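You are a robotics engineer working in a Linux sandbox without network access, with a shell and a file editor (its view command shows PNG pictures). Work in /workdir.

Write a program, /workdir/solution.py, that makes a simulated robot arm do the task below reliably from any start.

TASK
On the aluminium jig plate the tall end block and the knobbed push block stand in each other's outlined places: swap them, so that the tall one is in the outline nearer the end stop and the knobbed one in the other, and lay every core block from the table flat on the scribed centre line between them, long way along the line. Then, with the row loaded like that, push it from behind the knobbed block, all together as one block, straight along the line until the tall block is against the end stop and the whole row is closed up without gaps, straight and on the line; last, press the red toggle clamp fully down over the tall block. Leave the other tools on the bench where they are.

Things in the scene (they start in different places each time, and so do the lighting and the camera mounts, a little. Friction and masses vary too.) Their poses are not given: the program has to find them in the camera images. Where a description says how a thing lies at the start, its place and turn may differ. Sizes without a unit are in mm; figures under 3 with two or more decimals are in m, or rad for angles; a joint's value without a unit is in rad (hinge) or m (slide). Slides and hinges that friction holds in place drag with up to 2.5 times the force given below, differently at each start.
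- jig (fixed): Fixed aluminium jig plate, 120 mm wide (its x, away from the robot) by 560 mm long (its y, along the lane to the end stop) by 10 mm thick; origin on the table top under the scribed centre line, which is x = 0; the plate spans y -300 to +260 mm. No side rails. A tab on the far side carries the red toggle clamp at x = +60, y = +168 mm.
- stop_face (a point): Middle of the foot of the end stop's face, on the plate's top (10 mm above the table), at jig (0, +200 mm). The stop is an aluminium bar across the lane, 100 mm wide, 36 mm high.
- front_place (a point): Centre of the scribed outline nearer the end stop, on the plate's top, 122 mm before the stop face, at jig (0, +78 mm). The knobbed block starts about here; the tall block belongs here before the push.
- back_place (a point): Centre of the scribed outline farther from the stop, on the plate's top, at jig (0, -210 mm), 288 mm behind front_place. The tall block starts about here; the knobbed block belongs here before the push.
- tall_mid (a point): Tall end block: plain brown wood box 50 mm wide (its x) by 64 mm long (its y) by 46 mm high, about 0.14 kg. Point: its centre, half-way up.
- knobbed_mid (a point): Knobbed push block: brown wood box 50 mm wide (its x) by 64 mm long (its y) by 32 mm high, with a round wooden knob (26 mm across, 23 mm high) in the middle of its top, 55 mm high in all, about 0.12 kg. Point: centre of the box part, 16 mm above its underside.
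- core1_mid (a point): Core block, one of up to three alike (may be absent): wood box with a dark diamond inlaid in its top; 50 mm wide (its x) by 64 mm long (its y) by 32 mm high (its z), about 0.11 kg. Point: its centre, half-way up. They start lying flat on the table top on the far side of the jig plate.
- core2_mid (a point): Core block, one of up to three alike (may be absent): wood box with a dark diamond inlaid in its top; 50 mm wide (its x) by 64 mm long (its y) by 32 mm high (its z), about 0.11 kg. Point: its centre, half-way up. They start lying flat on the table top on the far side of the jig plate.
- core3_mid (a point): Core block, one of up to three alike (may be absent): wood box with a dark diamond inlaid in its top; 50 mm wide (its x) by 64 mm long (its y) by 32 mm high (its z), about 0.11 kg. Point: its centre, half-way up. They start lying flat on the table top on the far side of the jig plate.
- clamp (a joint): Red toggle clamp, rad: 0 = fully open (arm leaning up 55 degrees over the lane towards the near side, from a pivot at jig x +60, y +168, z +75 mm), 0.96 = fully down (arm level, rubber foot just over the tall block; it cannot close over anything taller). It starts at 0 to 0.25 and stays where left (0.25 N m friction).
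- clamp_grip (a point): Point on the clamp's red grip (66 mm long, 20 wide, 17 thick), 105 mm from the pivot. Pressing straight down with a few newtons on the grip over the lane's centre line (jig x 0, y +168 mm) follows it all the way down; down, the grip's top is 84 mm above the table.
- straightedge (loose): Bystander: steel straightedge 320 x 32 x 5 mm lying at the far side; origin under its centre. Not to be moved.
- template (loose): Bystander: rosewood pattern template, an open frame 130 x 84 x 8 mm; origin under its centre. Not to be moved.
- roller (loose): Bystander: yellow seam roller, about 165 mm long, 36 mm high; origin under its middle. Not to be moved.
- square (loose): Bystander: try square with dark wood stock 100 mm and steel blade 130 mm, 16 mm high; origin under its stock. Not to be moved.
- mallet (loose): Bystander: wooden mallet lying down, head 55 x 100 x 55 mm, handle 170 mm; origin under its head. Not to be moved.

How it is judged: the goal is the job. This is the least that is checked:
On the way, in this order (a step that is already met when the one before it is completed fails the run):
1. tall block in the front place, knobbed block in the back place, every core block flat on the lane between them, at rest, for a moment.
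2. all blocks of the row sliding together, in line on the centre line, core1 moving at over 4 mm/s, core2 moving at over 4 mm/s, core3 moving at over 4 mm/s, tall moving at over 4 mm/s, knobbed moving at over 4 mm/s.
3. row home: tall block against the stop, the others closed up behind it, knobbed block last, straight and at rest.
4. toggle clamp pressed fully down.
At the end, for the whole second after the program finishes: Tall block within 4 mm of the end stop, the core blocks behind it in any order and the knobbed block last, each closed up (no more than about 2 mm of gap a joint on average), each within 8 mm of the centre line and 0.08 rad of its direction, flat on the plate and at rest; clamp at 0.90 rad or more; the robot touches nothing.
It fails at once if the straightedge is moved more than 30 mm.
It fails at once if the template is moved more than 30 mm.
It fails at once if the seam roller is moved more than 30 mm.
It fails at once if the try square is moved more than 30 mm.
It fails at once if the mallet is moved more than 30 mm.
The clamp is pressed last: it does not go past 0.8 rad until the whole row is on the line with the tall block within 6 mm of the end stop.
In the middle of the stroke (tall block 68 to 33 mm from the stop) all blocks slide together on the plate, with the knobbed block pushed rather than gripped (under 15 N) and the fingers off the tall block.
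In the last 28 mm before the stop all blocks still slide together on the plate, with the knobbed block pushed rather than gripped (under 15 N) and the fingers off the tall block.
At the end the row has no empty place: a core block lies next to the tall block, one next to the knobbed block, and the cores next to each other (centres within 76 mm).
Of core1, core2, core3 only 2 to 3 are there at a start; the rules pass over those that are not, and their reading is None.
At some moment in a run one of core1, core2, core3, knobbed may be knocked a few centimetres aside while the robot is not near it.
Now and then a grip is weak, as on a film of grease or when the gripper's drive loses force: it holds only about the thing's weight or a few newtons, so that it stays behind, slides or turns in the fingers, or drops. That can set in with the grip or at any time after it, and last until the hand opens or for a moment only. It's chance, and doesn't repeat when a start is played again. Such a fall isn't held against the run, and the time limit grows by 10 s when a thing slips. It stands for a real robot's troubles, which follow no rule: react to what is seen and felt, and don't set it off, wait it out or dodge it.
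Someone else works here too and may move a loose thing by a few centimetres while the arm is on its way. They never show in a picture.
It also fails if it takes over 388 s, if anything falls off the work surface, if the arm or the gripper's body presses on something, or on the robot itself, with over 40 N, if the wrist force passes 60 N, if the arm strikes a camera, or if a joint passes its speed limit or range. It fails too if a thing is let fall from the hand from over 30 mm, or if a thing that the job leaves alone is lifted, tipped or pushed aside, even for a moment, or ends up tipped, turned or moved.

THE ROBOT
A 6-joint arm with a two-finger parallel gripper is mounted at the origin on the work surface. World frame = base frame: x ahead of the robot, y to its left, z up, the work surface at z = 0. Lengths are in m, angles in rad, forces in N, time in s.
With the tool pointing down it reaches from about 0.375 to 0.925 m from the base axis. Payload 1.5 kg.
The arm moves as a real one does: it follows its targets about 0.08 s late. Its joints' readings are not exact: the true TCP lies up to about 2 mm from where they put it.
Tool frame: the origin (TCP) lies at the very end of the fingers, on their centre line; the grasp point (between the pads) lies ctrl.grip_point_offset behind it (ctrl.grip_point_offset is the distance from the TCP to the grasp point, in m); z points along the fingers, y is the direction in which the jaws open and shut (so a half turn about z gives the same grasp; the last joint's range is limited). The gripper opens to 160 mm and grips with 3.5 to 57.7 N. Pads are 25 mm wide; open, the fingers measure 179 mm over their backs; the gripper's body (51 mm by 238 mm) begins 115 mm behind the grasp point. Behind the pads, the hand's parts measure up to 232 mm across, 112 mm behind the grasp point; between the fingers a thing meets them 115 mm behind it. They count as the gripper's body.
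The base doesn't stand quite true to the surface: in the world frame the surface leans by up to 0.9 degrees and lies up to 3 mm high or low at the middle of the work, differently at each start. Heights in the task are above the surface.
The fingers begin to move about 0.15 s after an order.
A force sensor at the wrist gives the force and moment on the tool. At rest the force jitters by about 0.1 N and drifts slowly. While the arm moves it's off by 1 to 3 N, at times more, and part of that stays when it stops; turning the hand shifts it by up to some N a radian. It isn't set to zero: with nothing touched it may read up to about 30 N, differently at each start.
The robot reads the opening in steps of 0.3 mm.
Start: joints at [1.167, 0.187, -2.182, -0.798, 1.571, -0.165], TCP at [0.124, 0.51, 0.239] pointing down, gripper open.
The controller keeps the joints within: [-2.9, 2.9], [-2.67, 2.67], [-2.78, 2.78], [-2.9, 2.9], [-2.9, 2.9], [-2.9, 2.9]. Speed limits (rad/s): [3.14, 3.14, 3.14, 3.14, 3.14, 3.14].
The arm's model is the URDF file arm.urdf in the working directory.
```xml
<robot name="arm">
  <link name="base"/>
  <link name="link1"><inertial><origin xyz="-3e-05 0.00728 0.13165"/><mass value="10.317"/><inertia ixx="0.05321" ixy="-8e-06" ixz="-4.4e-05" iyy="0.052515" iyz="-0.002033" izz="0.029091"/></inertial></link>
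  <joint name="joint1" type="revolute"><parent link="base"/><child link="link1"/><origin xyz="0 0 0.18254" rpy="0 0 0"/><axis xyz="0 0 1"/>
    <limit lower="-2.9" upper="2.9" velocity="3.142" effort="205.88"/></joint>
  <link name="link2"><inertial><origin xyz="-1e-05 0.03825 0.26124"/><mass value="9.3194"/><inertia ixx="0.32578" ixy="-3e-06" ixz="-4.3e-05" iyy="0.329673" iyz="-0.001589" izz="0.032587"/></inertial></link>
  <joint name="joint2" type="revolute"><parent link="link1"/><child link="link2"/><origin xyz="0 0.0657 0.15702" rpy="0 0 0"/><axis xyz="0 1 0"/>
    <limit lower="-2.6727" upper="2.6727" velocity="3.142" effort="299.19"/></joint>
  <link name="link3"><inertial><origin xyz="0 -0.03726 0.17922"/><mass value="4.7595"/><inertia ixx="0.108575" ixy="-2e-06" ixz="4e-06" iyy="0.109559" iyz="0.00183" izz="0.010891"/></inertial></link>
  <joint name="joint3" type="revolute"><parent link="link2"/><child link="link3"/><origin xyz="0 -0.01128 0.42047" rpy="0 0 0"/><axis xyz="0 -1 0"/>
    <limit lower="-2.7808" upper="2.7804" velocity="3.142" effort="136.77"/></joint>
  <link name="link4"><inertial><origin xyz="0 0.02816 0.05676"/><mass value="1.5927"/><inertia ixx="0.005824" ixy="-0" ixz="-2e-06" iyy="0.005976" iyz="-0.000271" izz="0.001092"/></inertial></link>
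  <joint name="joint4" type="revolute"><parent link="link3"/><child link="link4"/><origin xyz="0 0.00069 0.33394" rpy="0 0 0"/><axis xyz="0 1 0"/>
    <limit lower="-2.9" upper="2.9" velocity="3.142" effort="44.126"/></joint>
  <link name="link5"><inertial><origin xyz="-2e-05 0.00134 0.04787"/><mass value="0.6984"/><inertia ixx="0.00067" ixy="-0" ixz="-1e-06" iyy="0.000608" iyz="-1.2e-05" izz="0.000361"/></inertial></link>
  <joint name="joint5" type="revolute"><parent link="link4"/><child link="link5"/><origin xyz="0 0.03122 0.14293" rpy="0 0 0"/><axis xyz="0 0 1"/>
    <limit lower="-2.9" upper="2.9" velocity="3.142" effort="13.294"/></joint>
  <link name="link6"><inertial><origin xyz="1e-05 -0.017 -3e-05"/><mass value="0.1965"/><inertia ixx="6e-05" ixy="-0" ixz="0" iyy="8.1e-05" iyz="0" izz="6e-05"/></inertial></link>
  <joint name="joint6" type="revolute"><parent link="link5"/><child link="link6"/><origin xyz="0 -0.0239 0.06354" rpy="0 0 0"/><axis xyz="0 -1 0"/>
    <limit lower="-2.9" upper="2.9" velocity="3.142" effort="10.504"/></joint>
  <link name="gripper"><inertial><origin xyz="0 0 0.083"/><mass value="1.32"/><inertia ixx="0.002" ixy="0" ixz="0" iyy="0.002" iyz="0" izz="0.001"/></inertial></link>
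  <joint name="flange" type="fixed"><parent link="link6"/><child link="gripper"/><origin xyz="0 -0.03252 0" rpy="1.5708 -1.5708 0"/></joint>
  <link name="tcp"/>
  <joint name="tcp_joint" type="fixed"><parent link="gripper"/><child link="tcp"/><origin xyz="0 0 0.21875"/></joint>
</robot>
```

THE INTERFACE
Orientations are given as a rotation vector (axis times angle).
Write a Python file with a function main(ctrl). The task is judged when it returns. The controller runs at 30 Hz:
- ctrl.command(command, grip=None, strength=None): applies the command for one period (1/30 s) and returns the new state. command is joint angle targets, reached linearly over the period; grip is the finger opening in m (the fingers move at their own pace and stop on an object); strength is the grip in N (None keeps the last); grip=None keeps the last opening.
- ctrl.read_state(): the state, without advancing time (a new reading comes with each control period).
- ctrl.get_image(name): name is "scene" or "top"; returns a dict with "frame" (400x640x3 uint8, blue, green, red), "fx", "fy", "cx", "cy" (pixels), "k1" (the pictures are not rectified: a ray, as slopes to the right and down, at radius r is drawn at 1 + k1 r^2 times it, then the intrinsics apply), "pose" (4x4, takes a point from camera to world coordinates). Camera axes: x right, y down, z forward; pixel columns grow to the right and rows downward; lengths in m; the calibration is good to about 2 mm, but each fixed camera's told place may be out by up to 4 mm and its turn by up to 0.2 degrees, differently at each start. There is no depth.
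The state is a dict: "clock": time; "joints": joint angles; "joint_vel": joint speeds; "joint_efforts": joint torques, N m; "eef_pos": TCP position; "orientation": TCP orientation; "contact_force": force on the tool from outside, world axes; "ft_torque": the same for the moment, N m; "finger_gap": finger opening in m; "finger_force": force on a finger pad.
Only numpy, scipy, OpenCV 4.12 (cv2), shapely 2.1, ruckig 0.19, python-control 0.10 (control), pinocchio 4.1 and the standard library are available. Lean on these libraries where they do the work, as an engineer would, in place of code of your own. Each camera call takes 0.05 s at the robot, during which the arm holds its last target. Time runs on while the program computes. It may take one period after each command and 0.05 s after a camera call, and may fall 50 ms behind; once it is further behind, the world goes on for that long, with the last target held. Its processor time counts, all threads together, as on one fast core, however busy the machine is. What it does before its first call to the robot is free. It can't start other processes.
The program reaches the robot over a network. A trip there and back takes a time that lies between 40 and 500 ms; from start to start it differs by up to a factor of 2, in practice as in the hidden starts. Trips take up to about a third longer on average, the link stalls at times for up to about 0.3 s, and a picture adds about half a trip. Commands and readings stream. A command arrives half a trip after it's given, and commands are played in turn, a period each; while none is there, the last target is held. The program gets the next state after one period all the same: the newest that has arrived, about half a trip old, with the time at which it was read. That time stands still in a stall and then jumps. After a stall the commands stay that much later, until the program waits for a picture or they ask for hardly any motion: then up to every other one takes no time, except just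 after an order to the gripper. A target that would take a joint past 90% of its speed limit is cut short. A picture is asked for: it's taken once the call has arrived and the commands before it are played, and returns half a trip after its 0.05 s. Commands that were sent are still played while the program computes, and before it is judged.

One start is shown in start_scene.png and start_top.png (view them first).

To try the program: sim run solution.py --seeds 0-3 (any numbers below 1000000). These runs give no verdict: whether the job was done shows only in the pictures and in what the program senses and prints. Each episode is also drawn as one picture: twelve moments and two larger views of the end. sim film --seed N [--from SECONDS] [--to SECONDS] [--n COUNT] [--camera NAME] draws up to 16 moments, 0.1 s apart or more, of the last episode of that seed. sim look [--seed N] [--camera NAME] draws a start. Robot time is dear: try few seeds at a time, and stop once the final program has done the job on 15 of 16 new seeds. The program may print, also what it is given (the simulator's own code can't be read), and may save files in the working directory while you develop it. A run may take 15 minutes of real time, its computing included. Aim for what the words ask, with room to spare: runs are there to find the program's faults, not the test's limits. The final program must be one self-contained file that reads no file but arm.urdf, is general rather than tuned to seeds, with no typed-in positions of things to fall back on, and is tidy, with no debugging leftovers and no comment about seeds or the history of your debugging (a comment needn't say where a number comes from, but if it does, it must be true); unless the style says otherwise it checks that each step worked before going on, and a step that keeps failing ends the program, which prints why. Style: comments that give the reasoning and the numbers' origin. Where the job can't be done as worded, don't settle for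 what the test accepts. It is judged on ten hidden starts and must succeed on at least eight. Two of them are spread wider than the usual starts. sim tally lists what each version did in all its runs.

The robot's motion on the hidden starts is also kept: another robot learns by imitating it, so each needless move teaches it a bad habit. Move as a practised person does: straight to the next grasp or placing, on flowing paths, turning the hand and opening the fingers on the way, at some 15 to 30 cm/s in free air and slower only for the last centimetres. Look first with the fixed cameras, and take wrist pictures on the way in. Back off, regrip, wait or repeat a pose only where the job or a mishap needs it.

```bash
cd /workdir; ls -la; cat arm.urdf | head -5; sim --help; nproc; python -V
```

View /workdir/start_scene.png

View /workdir/start_top.png

```text
total 680
drwxr-xr-x  3 agent agent   4096 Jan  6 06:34 .
drwxr-xr-x 23 root  root    4096 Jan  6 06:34 ..
-rw-r--r--  1 agent agent   3054 Jan  1  1970 arm.urdf
drwxr-xr-x  2 agent agent   4096 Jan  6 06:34 pics
-rw-r--r--  1 agent agent 383992 Jan  1  1970 start_scene.png
-rw-r--r--  1 agent agent 294602 Jan  1  1970 start_top.png
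<robot name="arm">
  <link name="base"/>
  <link name="link1"><inertial><origin xyz="-3e-05 0.00728 0.13165"/><mass value="10.317"/><inertia ixx="0.05321" ixy="-8e-06" ixz="-4.4e-05" iyy="0.052515" iyz="-0.002033" izz="0.029091"/></inertial></link>
  <joint name="joint1" type="revolute"><parent link="base"/><child link="link1"/><origin xyz="0 0 0.18254" rpy="0 0 0"/><axis xyz="0 0 1"/>
    <limit lower="-2.9" upper="2.9" velocity="3.142" effort="205.88"/></joint>
usage: sim [-h] {run,look,film,tally} ...

positional arguments:
  {run,look,film,tally}

options:
  -h, --help            show this help message and exit
4
Python 3.13.15
```

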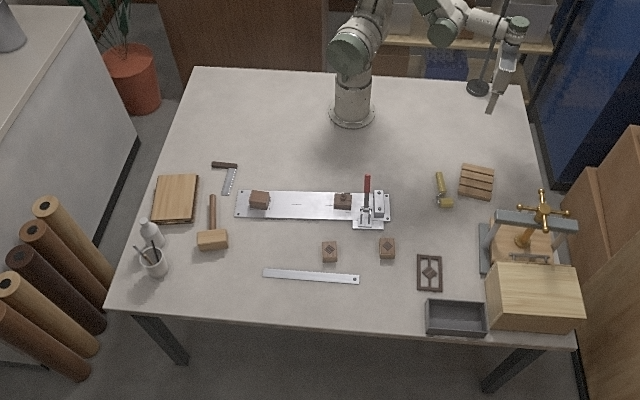

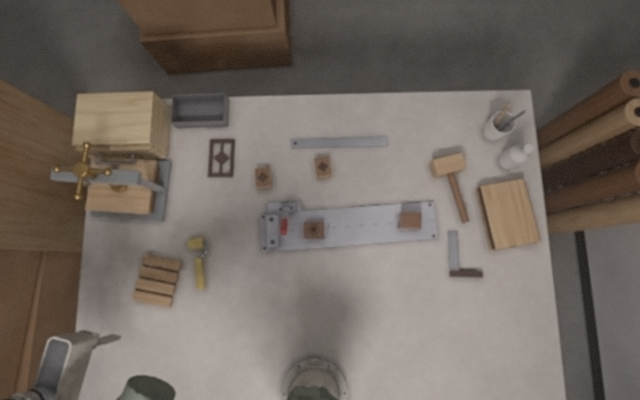

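```bash
cd /workdir; for c in run look film tally; do sim $c --help; done; ls pics; python -c "import cv2, pinocchio, ruckig, scipy; print('ok')"; python -c "import matplotlib"; which gcc
cat > grab.py <<'E'
import numpy as np, pickle, time, os
def main(ctrl):
    s=ctrl.read_state(); print(s); print(ctrl.grip_point_offset, [a for a in dir(ctrl) if not a.startswith('_')])
    out={'state':s}
    for n in ('scene','top'):
        out[n]=[]
        for k in range(3):
            im=ctrl.get_image(n); out[n].append(im)
            print(ctrl.read_state()['clock'])
        print({k:v for k,v in im.items() if k!='frame'})
    os.makedirs('data',exist_ok=True)
    pickle.dump(out,open('data/g_%d.pkl'%int(abs(out['top'][0]['pose'][0,3])*1e7),'wb'))
E
sim run grab.py --seeds 0-1; ls data pics
```

```text
usage: sim run [-h] [--seeds SEEDS] [--film] program

positional arguments:
  program

options:
  -h, --help     show this help message and exit
  --seeds SEEDS
  --film
usage: sim look [-h] [--seed SEED] [--camera CAMERA]

options:
  -h, --help       show this help message and exit
  --seed SEED
  --camera CAMERA
usage: sim film [-h] [--seed SEED] [--from START] [--to STOP] [--n N]
                [--camera CAMERA]

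options:
  -h, --help       show this help message and exit
  --seed SEED
  --from START
  --to STOP
  --n N
  --camera CAMERA
usage: sim tally [-h] [program]

positional arguments:
  program

options:
  -h, --help  show this help message and exit
ok
seed 0: ran (3.85 s)
  peaks (forces smoothed over 0.04 s; joint_speed as a share of its limit): {'wrist_N': 0.12, 'joint_speed': 0.0}
  printed:
    {'clock': 0.0, 'joints': array([ 1.16679183,  0.18706506, -2.18963548, -0.79190315,  1.57087677,
           -0.16520785]), 'joint_vel': array([ 1.38935327e-04,  1.26661903e-04, -1.48978922e-03, -1.83005136e-04,
           -1.68607822e-03, -4.62249062e-05]), 'joint_efforts': array([-1.12620570e-01, -3.49103980e+01,  1.95739001e+01, -4.99210047e+00,
           -1.80438392e-02,  4.34306059e-03]), 'eef_pos': array([0.12188225, 0.50475794, 0.2337375 ]), 'orientation': array([ 2.46495614,  1.93687215, -0.0193118 ]), 'contact_force': array([  4.776751  ,   9.25715294, -15.51059391]), 'ft_torque': array([ 0.25086013, -0.29628142, -0.09876011]), 'finger_force': 0.0, 'finger_gap': 0.159929}
    0.0115 ['Unreachable', 'command', 'get_image', 'grip_point_offset', 'read_state']
    0.2667
    0.6917
    1.125
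    {'fx': 466.5892508666315, 'fy': 466.5892508666315, 'cx': 324.5780114419806, 'cy': 203.45110635619238, 'k1': -0.04849607579081926, 'pose': array([[-6.94527153e-02,  8.36168745e-01, -5.44057121e-01,
             1.44796205e+00],
           [ 9.97501618e-01,  6.52714006e-02, -2.70215942e-02,
            -4.27963967e-04],
           [ 1.29167578e-02, -5.44574582e-01, -8.38612952e-01,
             1.43716221e+00],
           [ 0.00000000e+00,  0.00000000e+00,  0.00000000e+00,
             1.00000000e+00]])}
    1.5833
    1.9833
    2.425
    {'fx': 387.29507926816984, 'fy': 387.29507926816984, 'cx': 322.50017449014916, 'cy': 192.42010679377287, 'k1': -0.02143547088127056, 'pose': array([[-0.02484819, -0.97943438,  0.20022702,  0.37352413],
           [-0.99963761,  0.02641787,  0.00517104, -0.06651529],
           [-0.01035427, -0.20002597, -0.97973588,  1.23716657],
           [ 0.        ,  0.        ,  0.        ,  1.        ]])}
seed 1: ran (3.63 s)
  peaks (forces smoothed over 0.04 s; joint_speed as a share of its limit): {'wrist_N': 0.43, 'joint_speed': 0.0}
  printed:
    {'clock': 0.0, 'joints': array([ 1.16691362,  0.19233835, -2.18956263, -0.7918382 ,  1.57095616,
           -0.16519761]), 'joint_vel': array([-0.00065611, -0.00064254,  0.0010907 , -0.000998  ,  0.00083624,
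            0.00052061]), 'joint_efforts': array([-4.18927350e-01, -3.14091164e+01,  1.96436212e+01, -5.09423562e+00,
           -2.47963851e-02,  1.35777606e-02]), 'eef_pos': array([0.12158639, 0.50427994, 0.23105722]), 'orientation': array([ 2.46287334,  1.93545579, -0.02658949]), 'contact_force': array([ 1.39960587, -8.77075772, -3.99814981]), 'ft_torque': array([-0.09747692,  0.03061976, -0.08983691]), 'finger_force': 0.0, 'finger_gap': 0.159929}
    0.0115 ['Unreachable', 'command', 'get_image', 'grip_point_offset', 'read_state']
    0.275
    0.65
    1.0583
    {'fx': 466.5892508666315, 'fy': 466.5892508666315, 'cx': 324.5780114419806, 'cy': 203.45110635619238, 'k1': -0.04849607579081926, 'pose': array([[-0.03508361,  0.82541418, -0.5634364 ,  1.46680049],
           [ 0.99937038,  0.03196039, -0.01540718, -0.00928459],
           [ 0.00529034, -0.56362219, -0.82601576,  1.38692334],
           [ 0.        ,  0.        ,  0.        ,  1.        ]])}
    1.4333
    1.85
    2.225
    {'fx': 387.29507926816984, 'fy': 387.29507926816984, 'cx': 322.50017449014916, 'cy': 192.42010679377287, 'k1': -0.02143547088127056, 'pose': array([[-0.0410307 , -0.97973405,  0.19605529,  0.37381001],
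           [-0.99913504,  0.0415591 , -0.0014197 , -0.04533344],
           [-0.00675695, -0.19594396, -0.98059181,  1.25991458],
           [ 0.        ,  0.        ,  0.        ,  1.        ]])}
2 run
data:
g_3735241.pkl
g_3738100.pkl

pics:
which: no gcc in (/usr/local/sbin:/usr/local/bin:/usr/sbin:/usr/bin:/sbin:/bin)
```

```bash
cd /workdir; sim look --seed 2; sim look --seed 2 --camera top; ls -la pics; cat > crop.py <<'E'
import pickle,glob,cv2,numpy as np
d=pickle.load(open('data/g_3735241.pkl','rb'))
a=d['scene'][0]['frame'][160:300,220:420]; b=d['top'][0]['frame'][130:270,245:445]
cv2.imwrite('pics/a.png',cv2.resize(a,None,fx=7,fy=7,interpolation=cv2.INTER_CUBIC))
cv2.imwrite('pics/b.png',cv2.resize(b,None,fx=7,fy=7,interpolation=cv2.INTER_CUBIC))
for n in('scene','top'):
    print(np.std(d[n][0]['frame'].astype(float)-d[n][1]['frame'],axis=(0,1))/1.41, [ (x['frame'].mean()) for x in d[n]])
E
python crop.py
```

View /workdir/pics/a.png

View /workdir/pics/b.png

```text
picture: /workdir/pics/look_1.png
picture: /workdir/pics/look_2.png
total 708
drwxr-xr-x 2 agent agent   4096 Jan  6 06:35 .
drwxr-xr-x 5 agent agent   4096 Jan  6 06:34 ..
-rw-r--r-- 1 agent agent 394994 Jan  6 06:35 look_1.png
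-rw-r--r-- 1 agent agent 317056 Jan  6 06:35 look_2.png
[3.3479333  3.35479603 3.35042683] [np.float64(91.30037890625), np.float64(91.29565104166667), np.float64(91.29699869791666)]
[1.73594908 1.73882402 1.73560754] [np.float64(106.46359895833334), np.float64(106.46561588541667), np.float64(106.4574375)]
```

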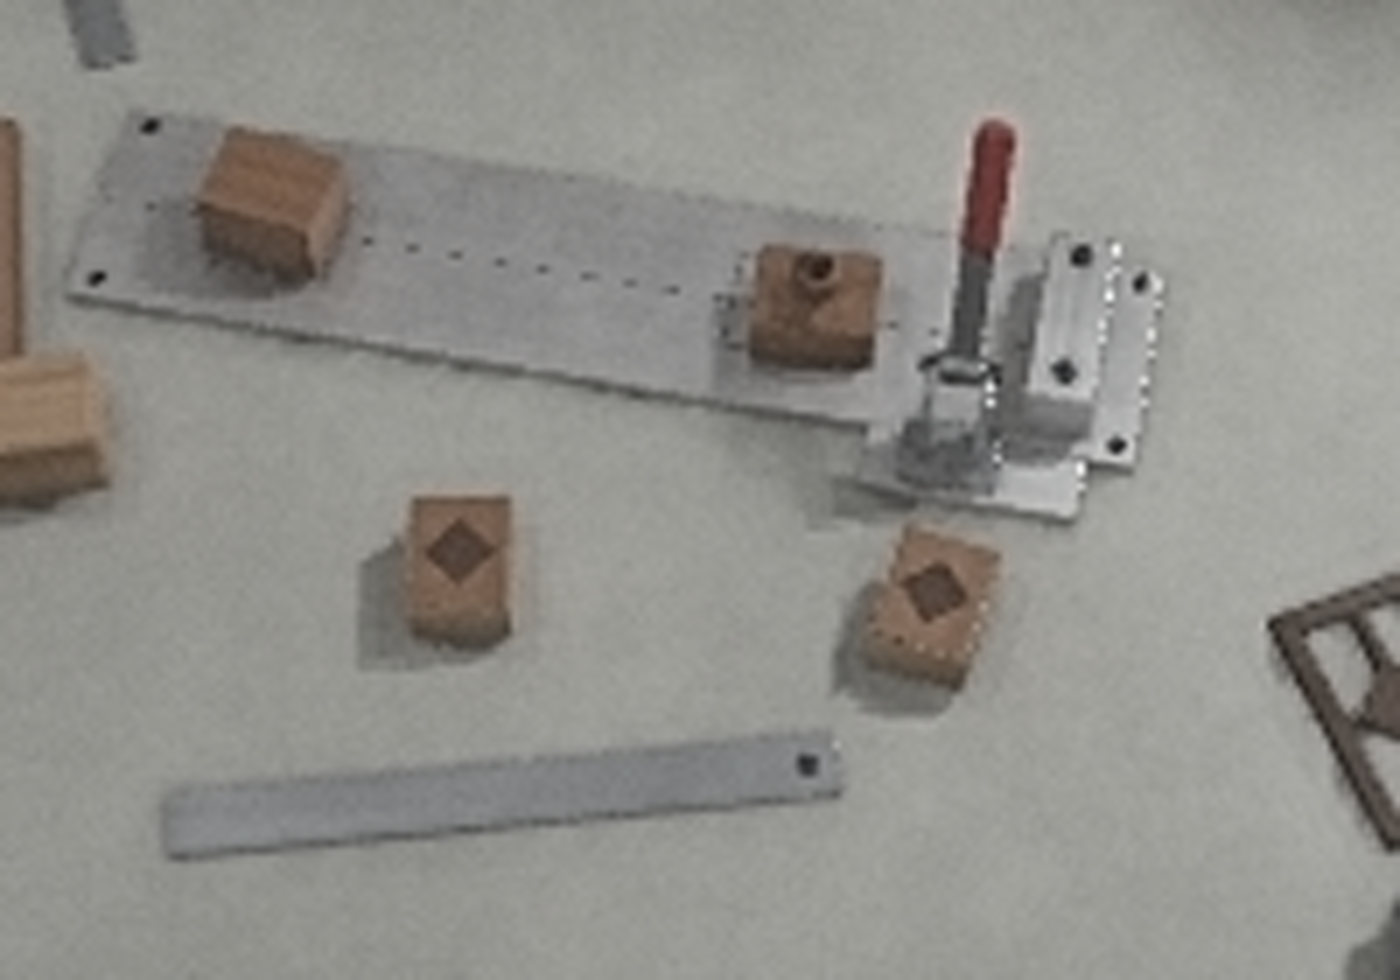

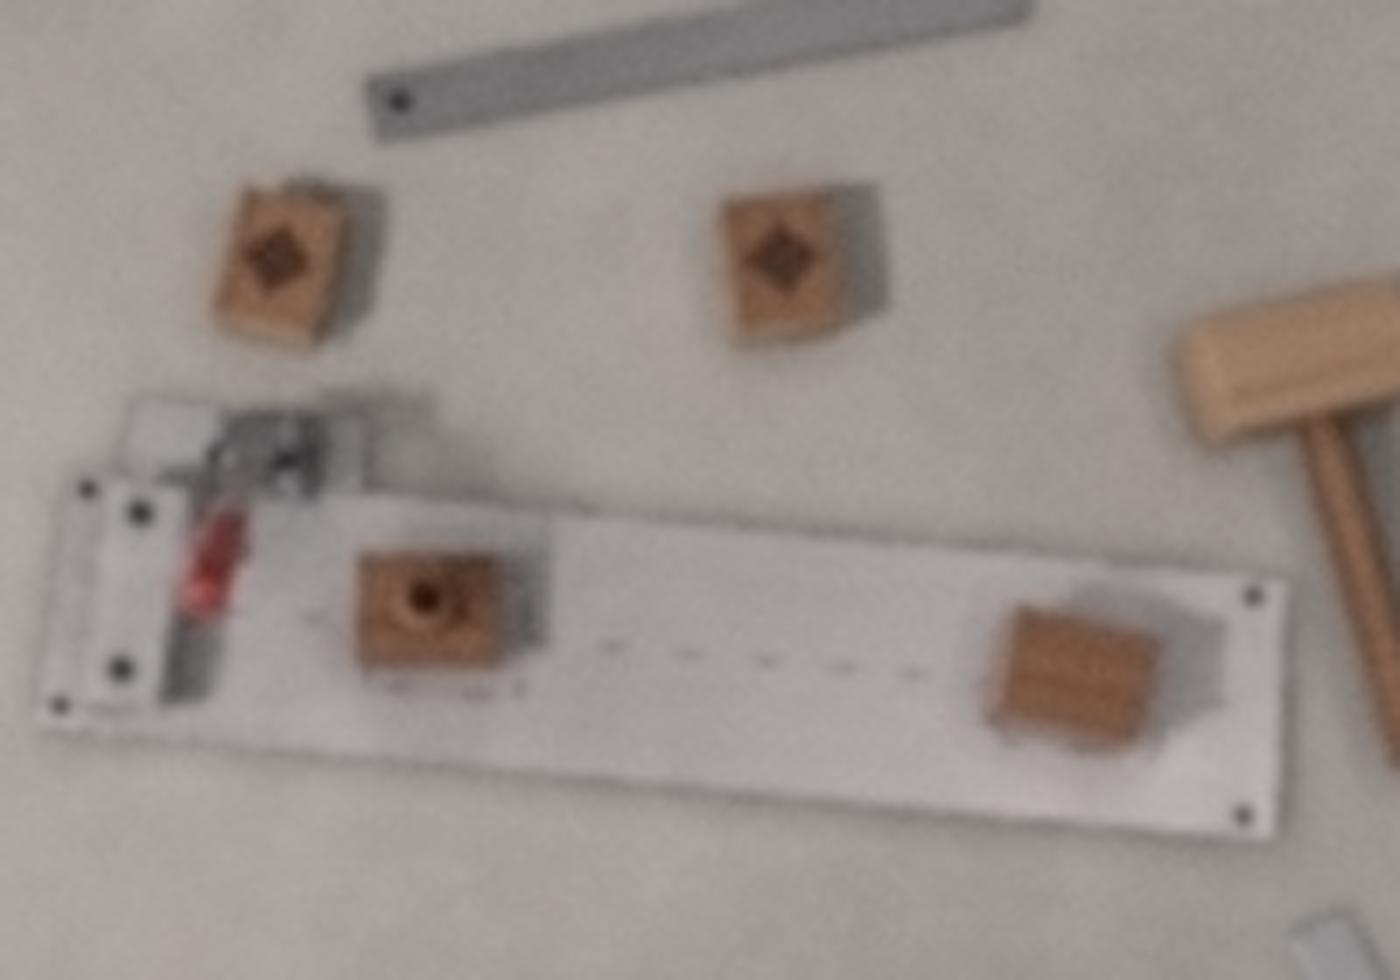

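```bash
cd /workdir; rm data/*; cat > grab.py <<'E'
import numpy as np, pickle, glob
def main(ctrl):
    out={'state':ctrl.read_state()}
    for n in ('scene','top'):
        out[n]=ctrl.get_image(n)
    print(ctrl.read_state()['clock'])
    pickle.dump(out,open('data/g_%d.pkl'%int(abs(out['top']['pose'][0,3])*1e7),'wb'))
    print(int(abs(out['top']['pose'][0,3])*1e7))
E
sim run grab.py --seeds 0-23 > grab.log; python - <<'E'
import re,os
t=open('grab.log').read()
for m in re.finditer(r'seed (\d+):.*?printed:\s+([\d.]+)\s+(\d+)',t,re.S):
    print(m.groups()); os.rename('data/g_%s.pkl'%m[3],'data/s%02d.pkl'%int(m[1]))
import pickle,glob,cv2,numpy as np
D=[pickle.load(open(f,'rb')) for f in sorted(glob.glob('data/s*.pkl'))]
for n,sl in(('top',np.s_[90:330,130:530]),('scene',np.s_[110:350,130:530])):
    ims=[d[n]['frame'][sl] for d in D]
    cv2.imwrite('pics/all_%s.png'%n,np.vstack([np.hstack(ims[i:i+4]) for i in range(0,24,4)]))
E
```

View /workdir/pics/all_top.png

View /workdir/pics/all_scene.png

```text
('0', '0.6917', '3735241')
('1', '0.65', '3738100')
('2', '0.5083', '3645228')
('3', '0.725', '3623696')
('4', '0.575', '3699623')
('5', '0.6917', '3674327')
('6', '0.5', '4085205')
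('7', '0.6917', '3467533')
('8', '0.5167', '3956647')
('9', '0.5833', '3789571')
('10', '0.8083', '4067298')
('11', '0.7333', '3578143')
('12', '0.5', '3654564')
('13', '0.5917', '4024628')
('14', '0.525', '3799080')
('15', '0.625', '3600745')
('16', '0.65', '3724020')
('17', '0.5833', '3921532')
('18', '0.6083', '3614997')
('19', '0.5833', '3790234')
('20', '0.625', '3782201')
('21', '0.5833', '4056857')
('22', '0.725', '3704697')
('23', '0.6333', '3734871')
```

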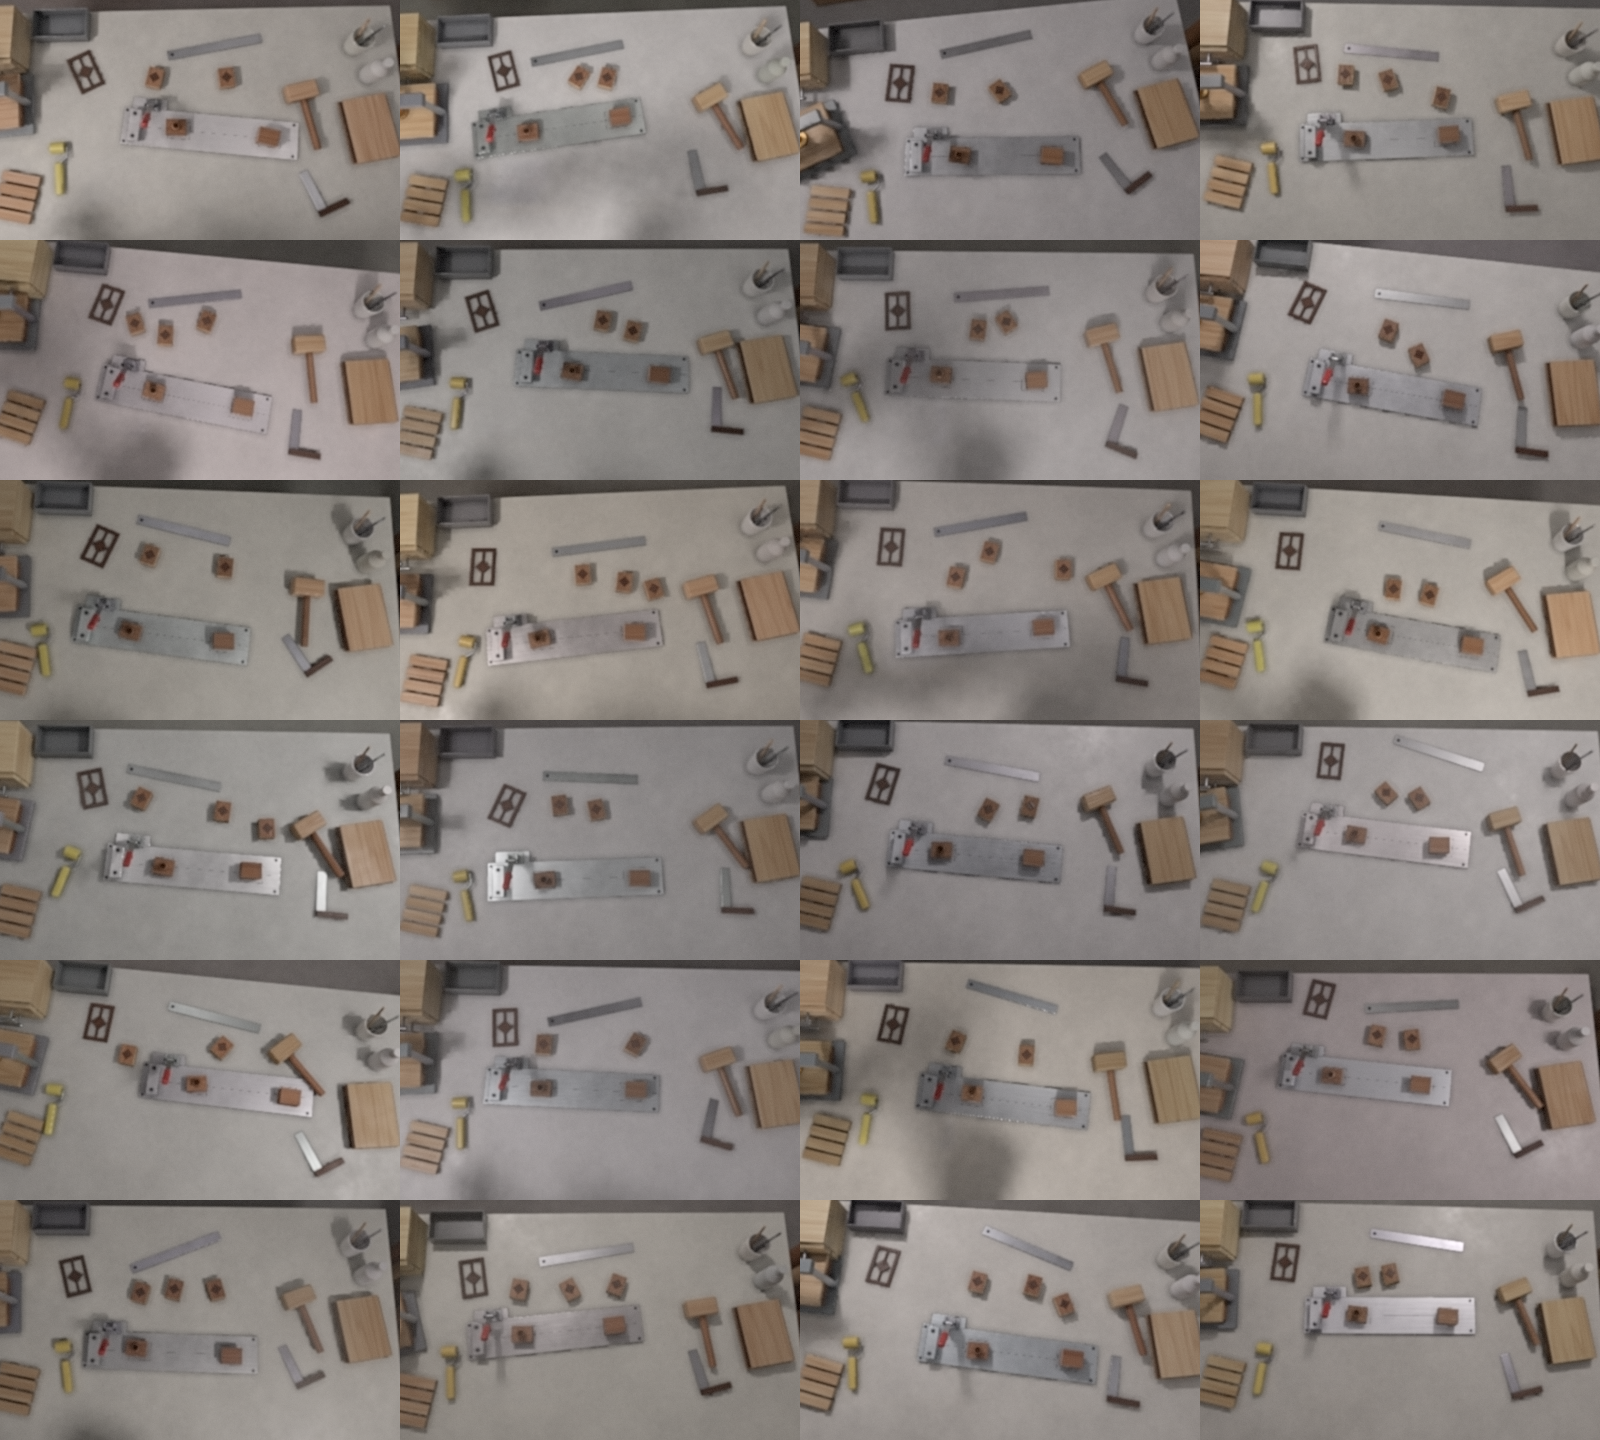

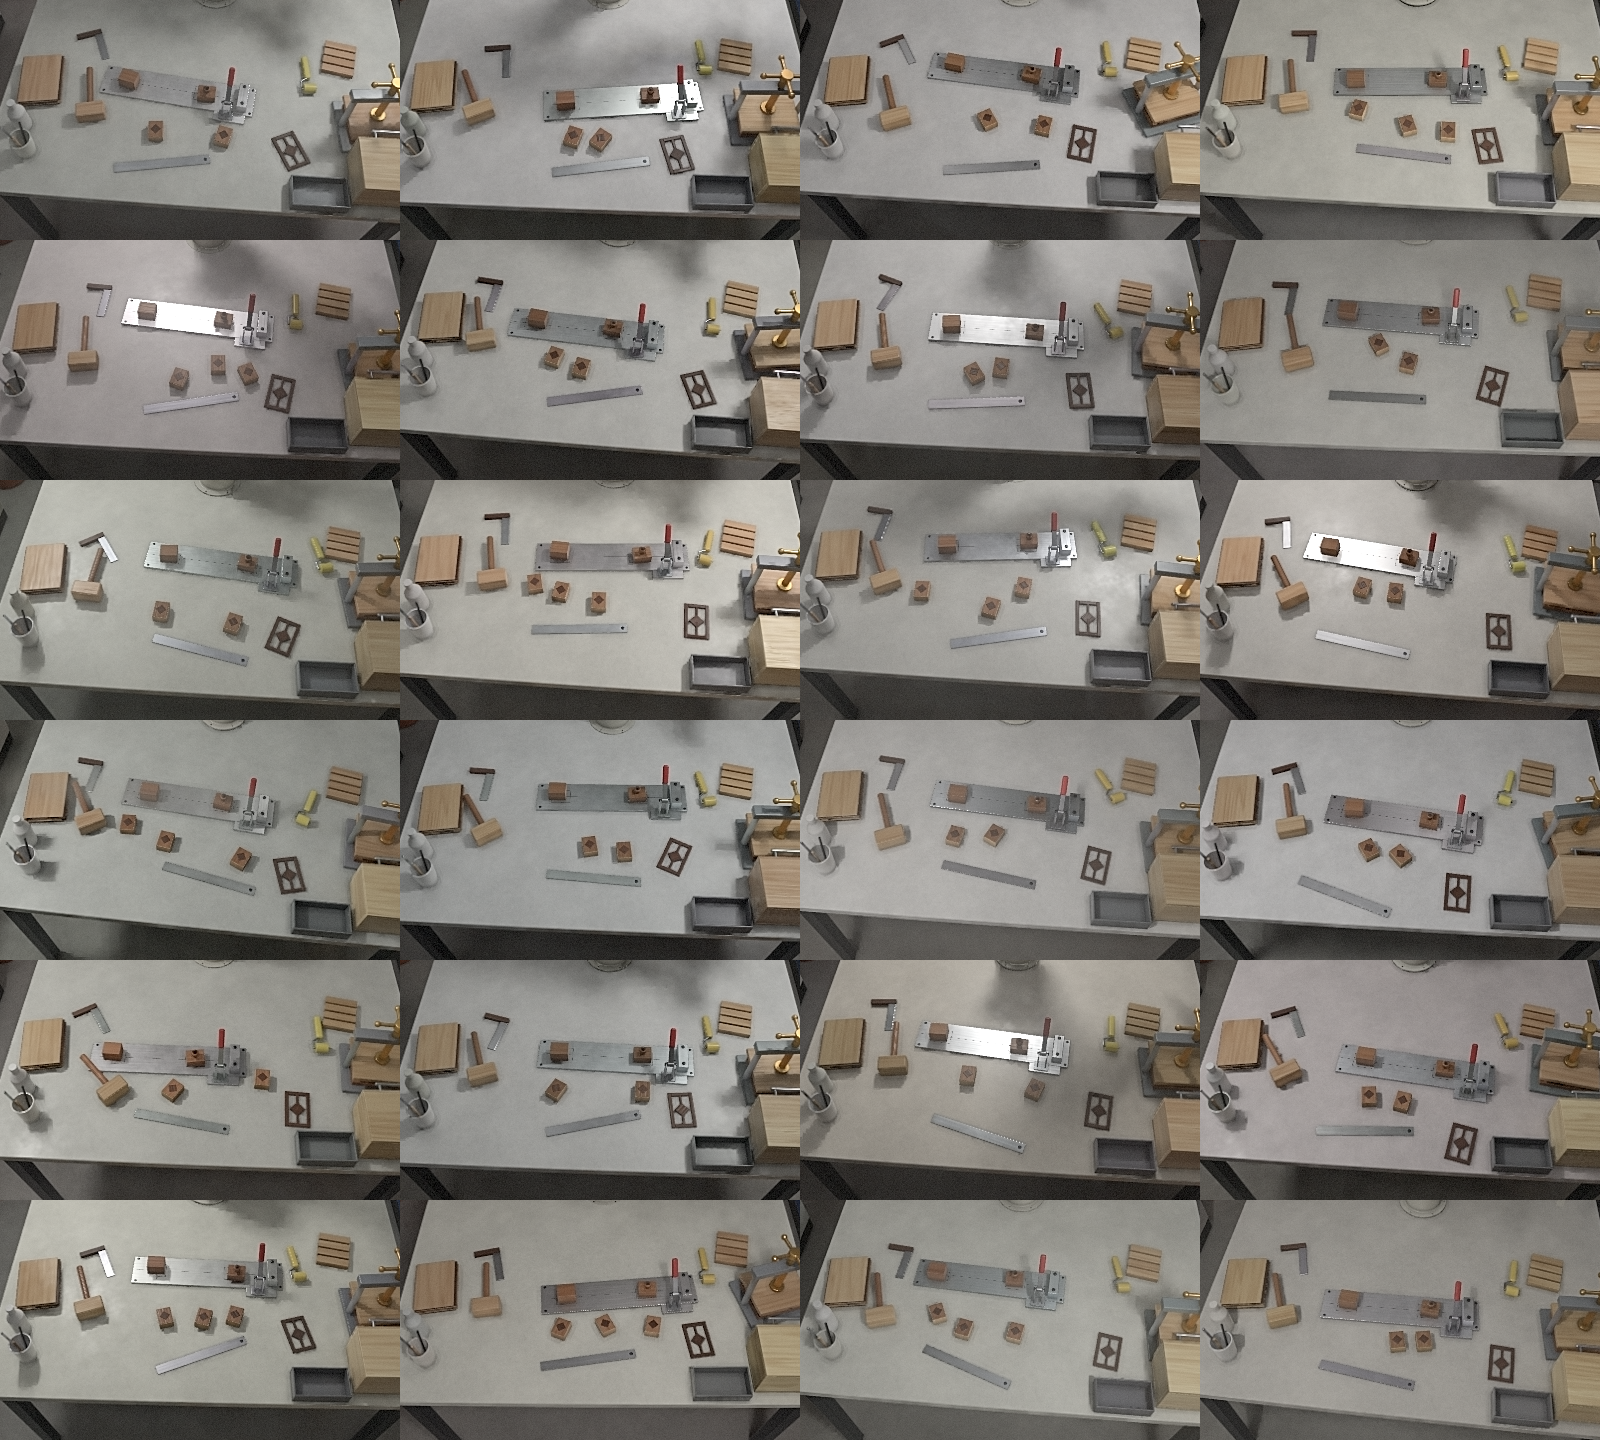

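```bash
cd /workdir; mkdir -p dev; cat > dev/v0.py <<'E'
import pickle,glob,cv2,numpy as np
from scipy.optimize import least_squares
D=[pickle.load(open(f,'rb')) for f in sorted(glob.glob('data/s*.pkl'))]
def proj(im,P):
    T=im['pose']; c=(P-T[:3,3])@T[:3,:3]; s=c[...,:2]/c[...,2:]
    s=s*(1+im['k1']*(s**2).sum(-1,keepdims=True))
    return s*[im['fx'],im['fy']]+[im['cx'],im['cy']]
def back(im,uv,z):
    s=(np.array(uv,float)-[im['cx'],im['cy']])/[im['fx'],im['fy']]; u=s.copy()
    for _ in range(6): u=s/(1+im['k1']*(u**2).sum(-1,keepdims=True))
    d=np.concatenate([u,np.ones(u.shape[:-1]+(1,))],-1)@im['pose'][:3,:3].T; o=im['pose'][:3,3]
    return o+d*((z-o[2])/d[...,2:])
def rect(im,img,xs,ys,z,J=(0,0,0)):
    X,Y=np.meshgrid(xs,ys,indexing='ij'); c,s=np.cos(J[2]),np.sin(J[2])
    uv=proj(im,np.stack([J[0]+c*X-s*Y,J[1]+s*X+c*Y,0*X+z],-1)).astype(np.float32)
    return cv2.remap(img,uv[...,0],uv[...,1],cv2.INTER_CUBIC)
E
cat > dev/a.py <<'E'
import sys; sys.path.insert(0,'dev')
from v0 import *
d=D[0]
for n,o,pts in(('top',(245,130),[(1253,596),(1243,815),(87,488),(60,705),(140,512),(121,668)]),('scene',(220,160),[(97,277),(150,125),(1116,444),(1141,282),(1065,371),(1081,255)])):
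    uv=(np.array(pts)+.5)/7-.5+o
    P=np.vstack([back(d[n],uv[:4],.01),back(d[n],uv[4:],.046)])
    ey=P[2:4].mean(0)-P[:2].mean(0); L=np.linalg.norm(ey); ey/=L; ex=np.cross(ey,[0,0,1]); c=P[:4].mean(0)+.02*ey
    print(n,c,np.arctan2(ex[1],ex[0]));print(np.round(1000*np.c_[(P-c)@ex,(P-c)@ey],1))
E
python dev/a.py
```

```text
top [ 0.52785447 -0.0886725   0.01      ] -0.1193693282807196
[[  49.8 -288.3]
 [ -49.8 -288.1]
 [  50.3  248.5]
 [ -50.3  247.9]
 [  35.6  216.2]
 [ -34.6  215.9]]
scene [ 0.51186988 -0.08834647  0.01      ] -0.11244097139720552
[[  50.1 -288.7]
 [ -50.1 -288.7]
 [  50.4  248.1]
 [ -50.4  249.3]
 [  34.8  216.4]
 [ -36.6  215.6]]
```

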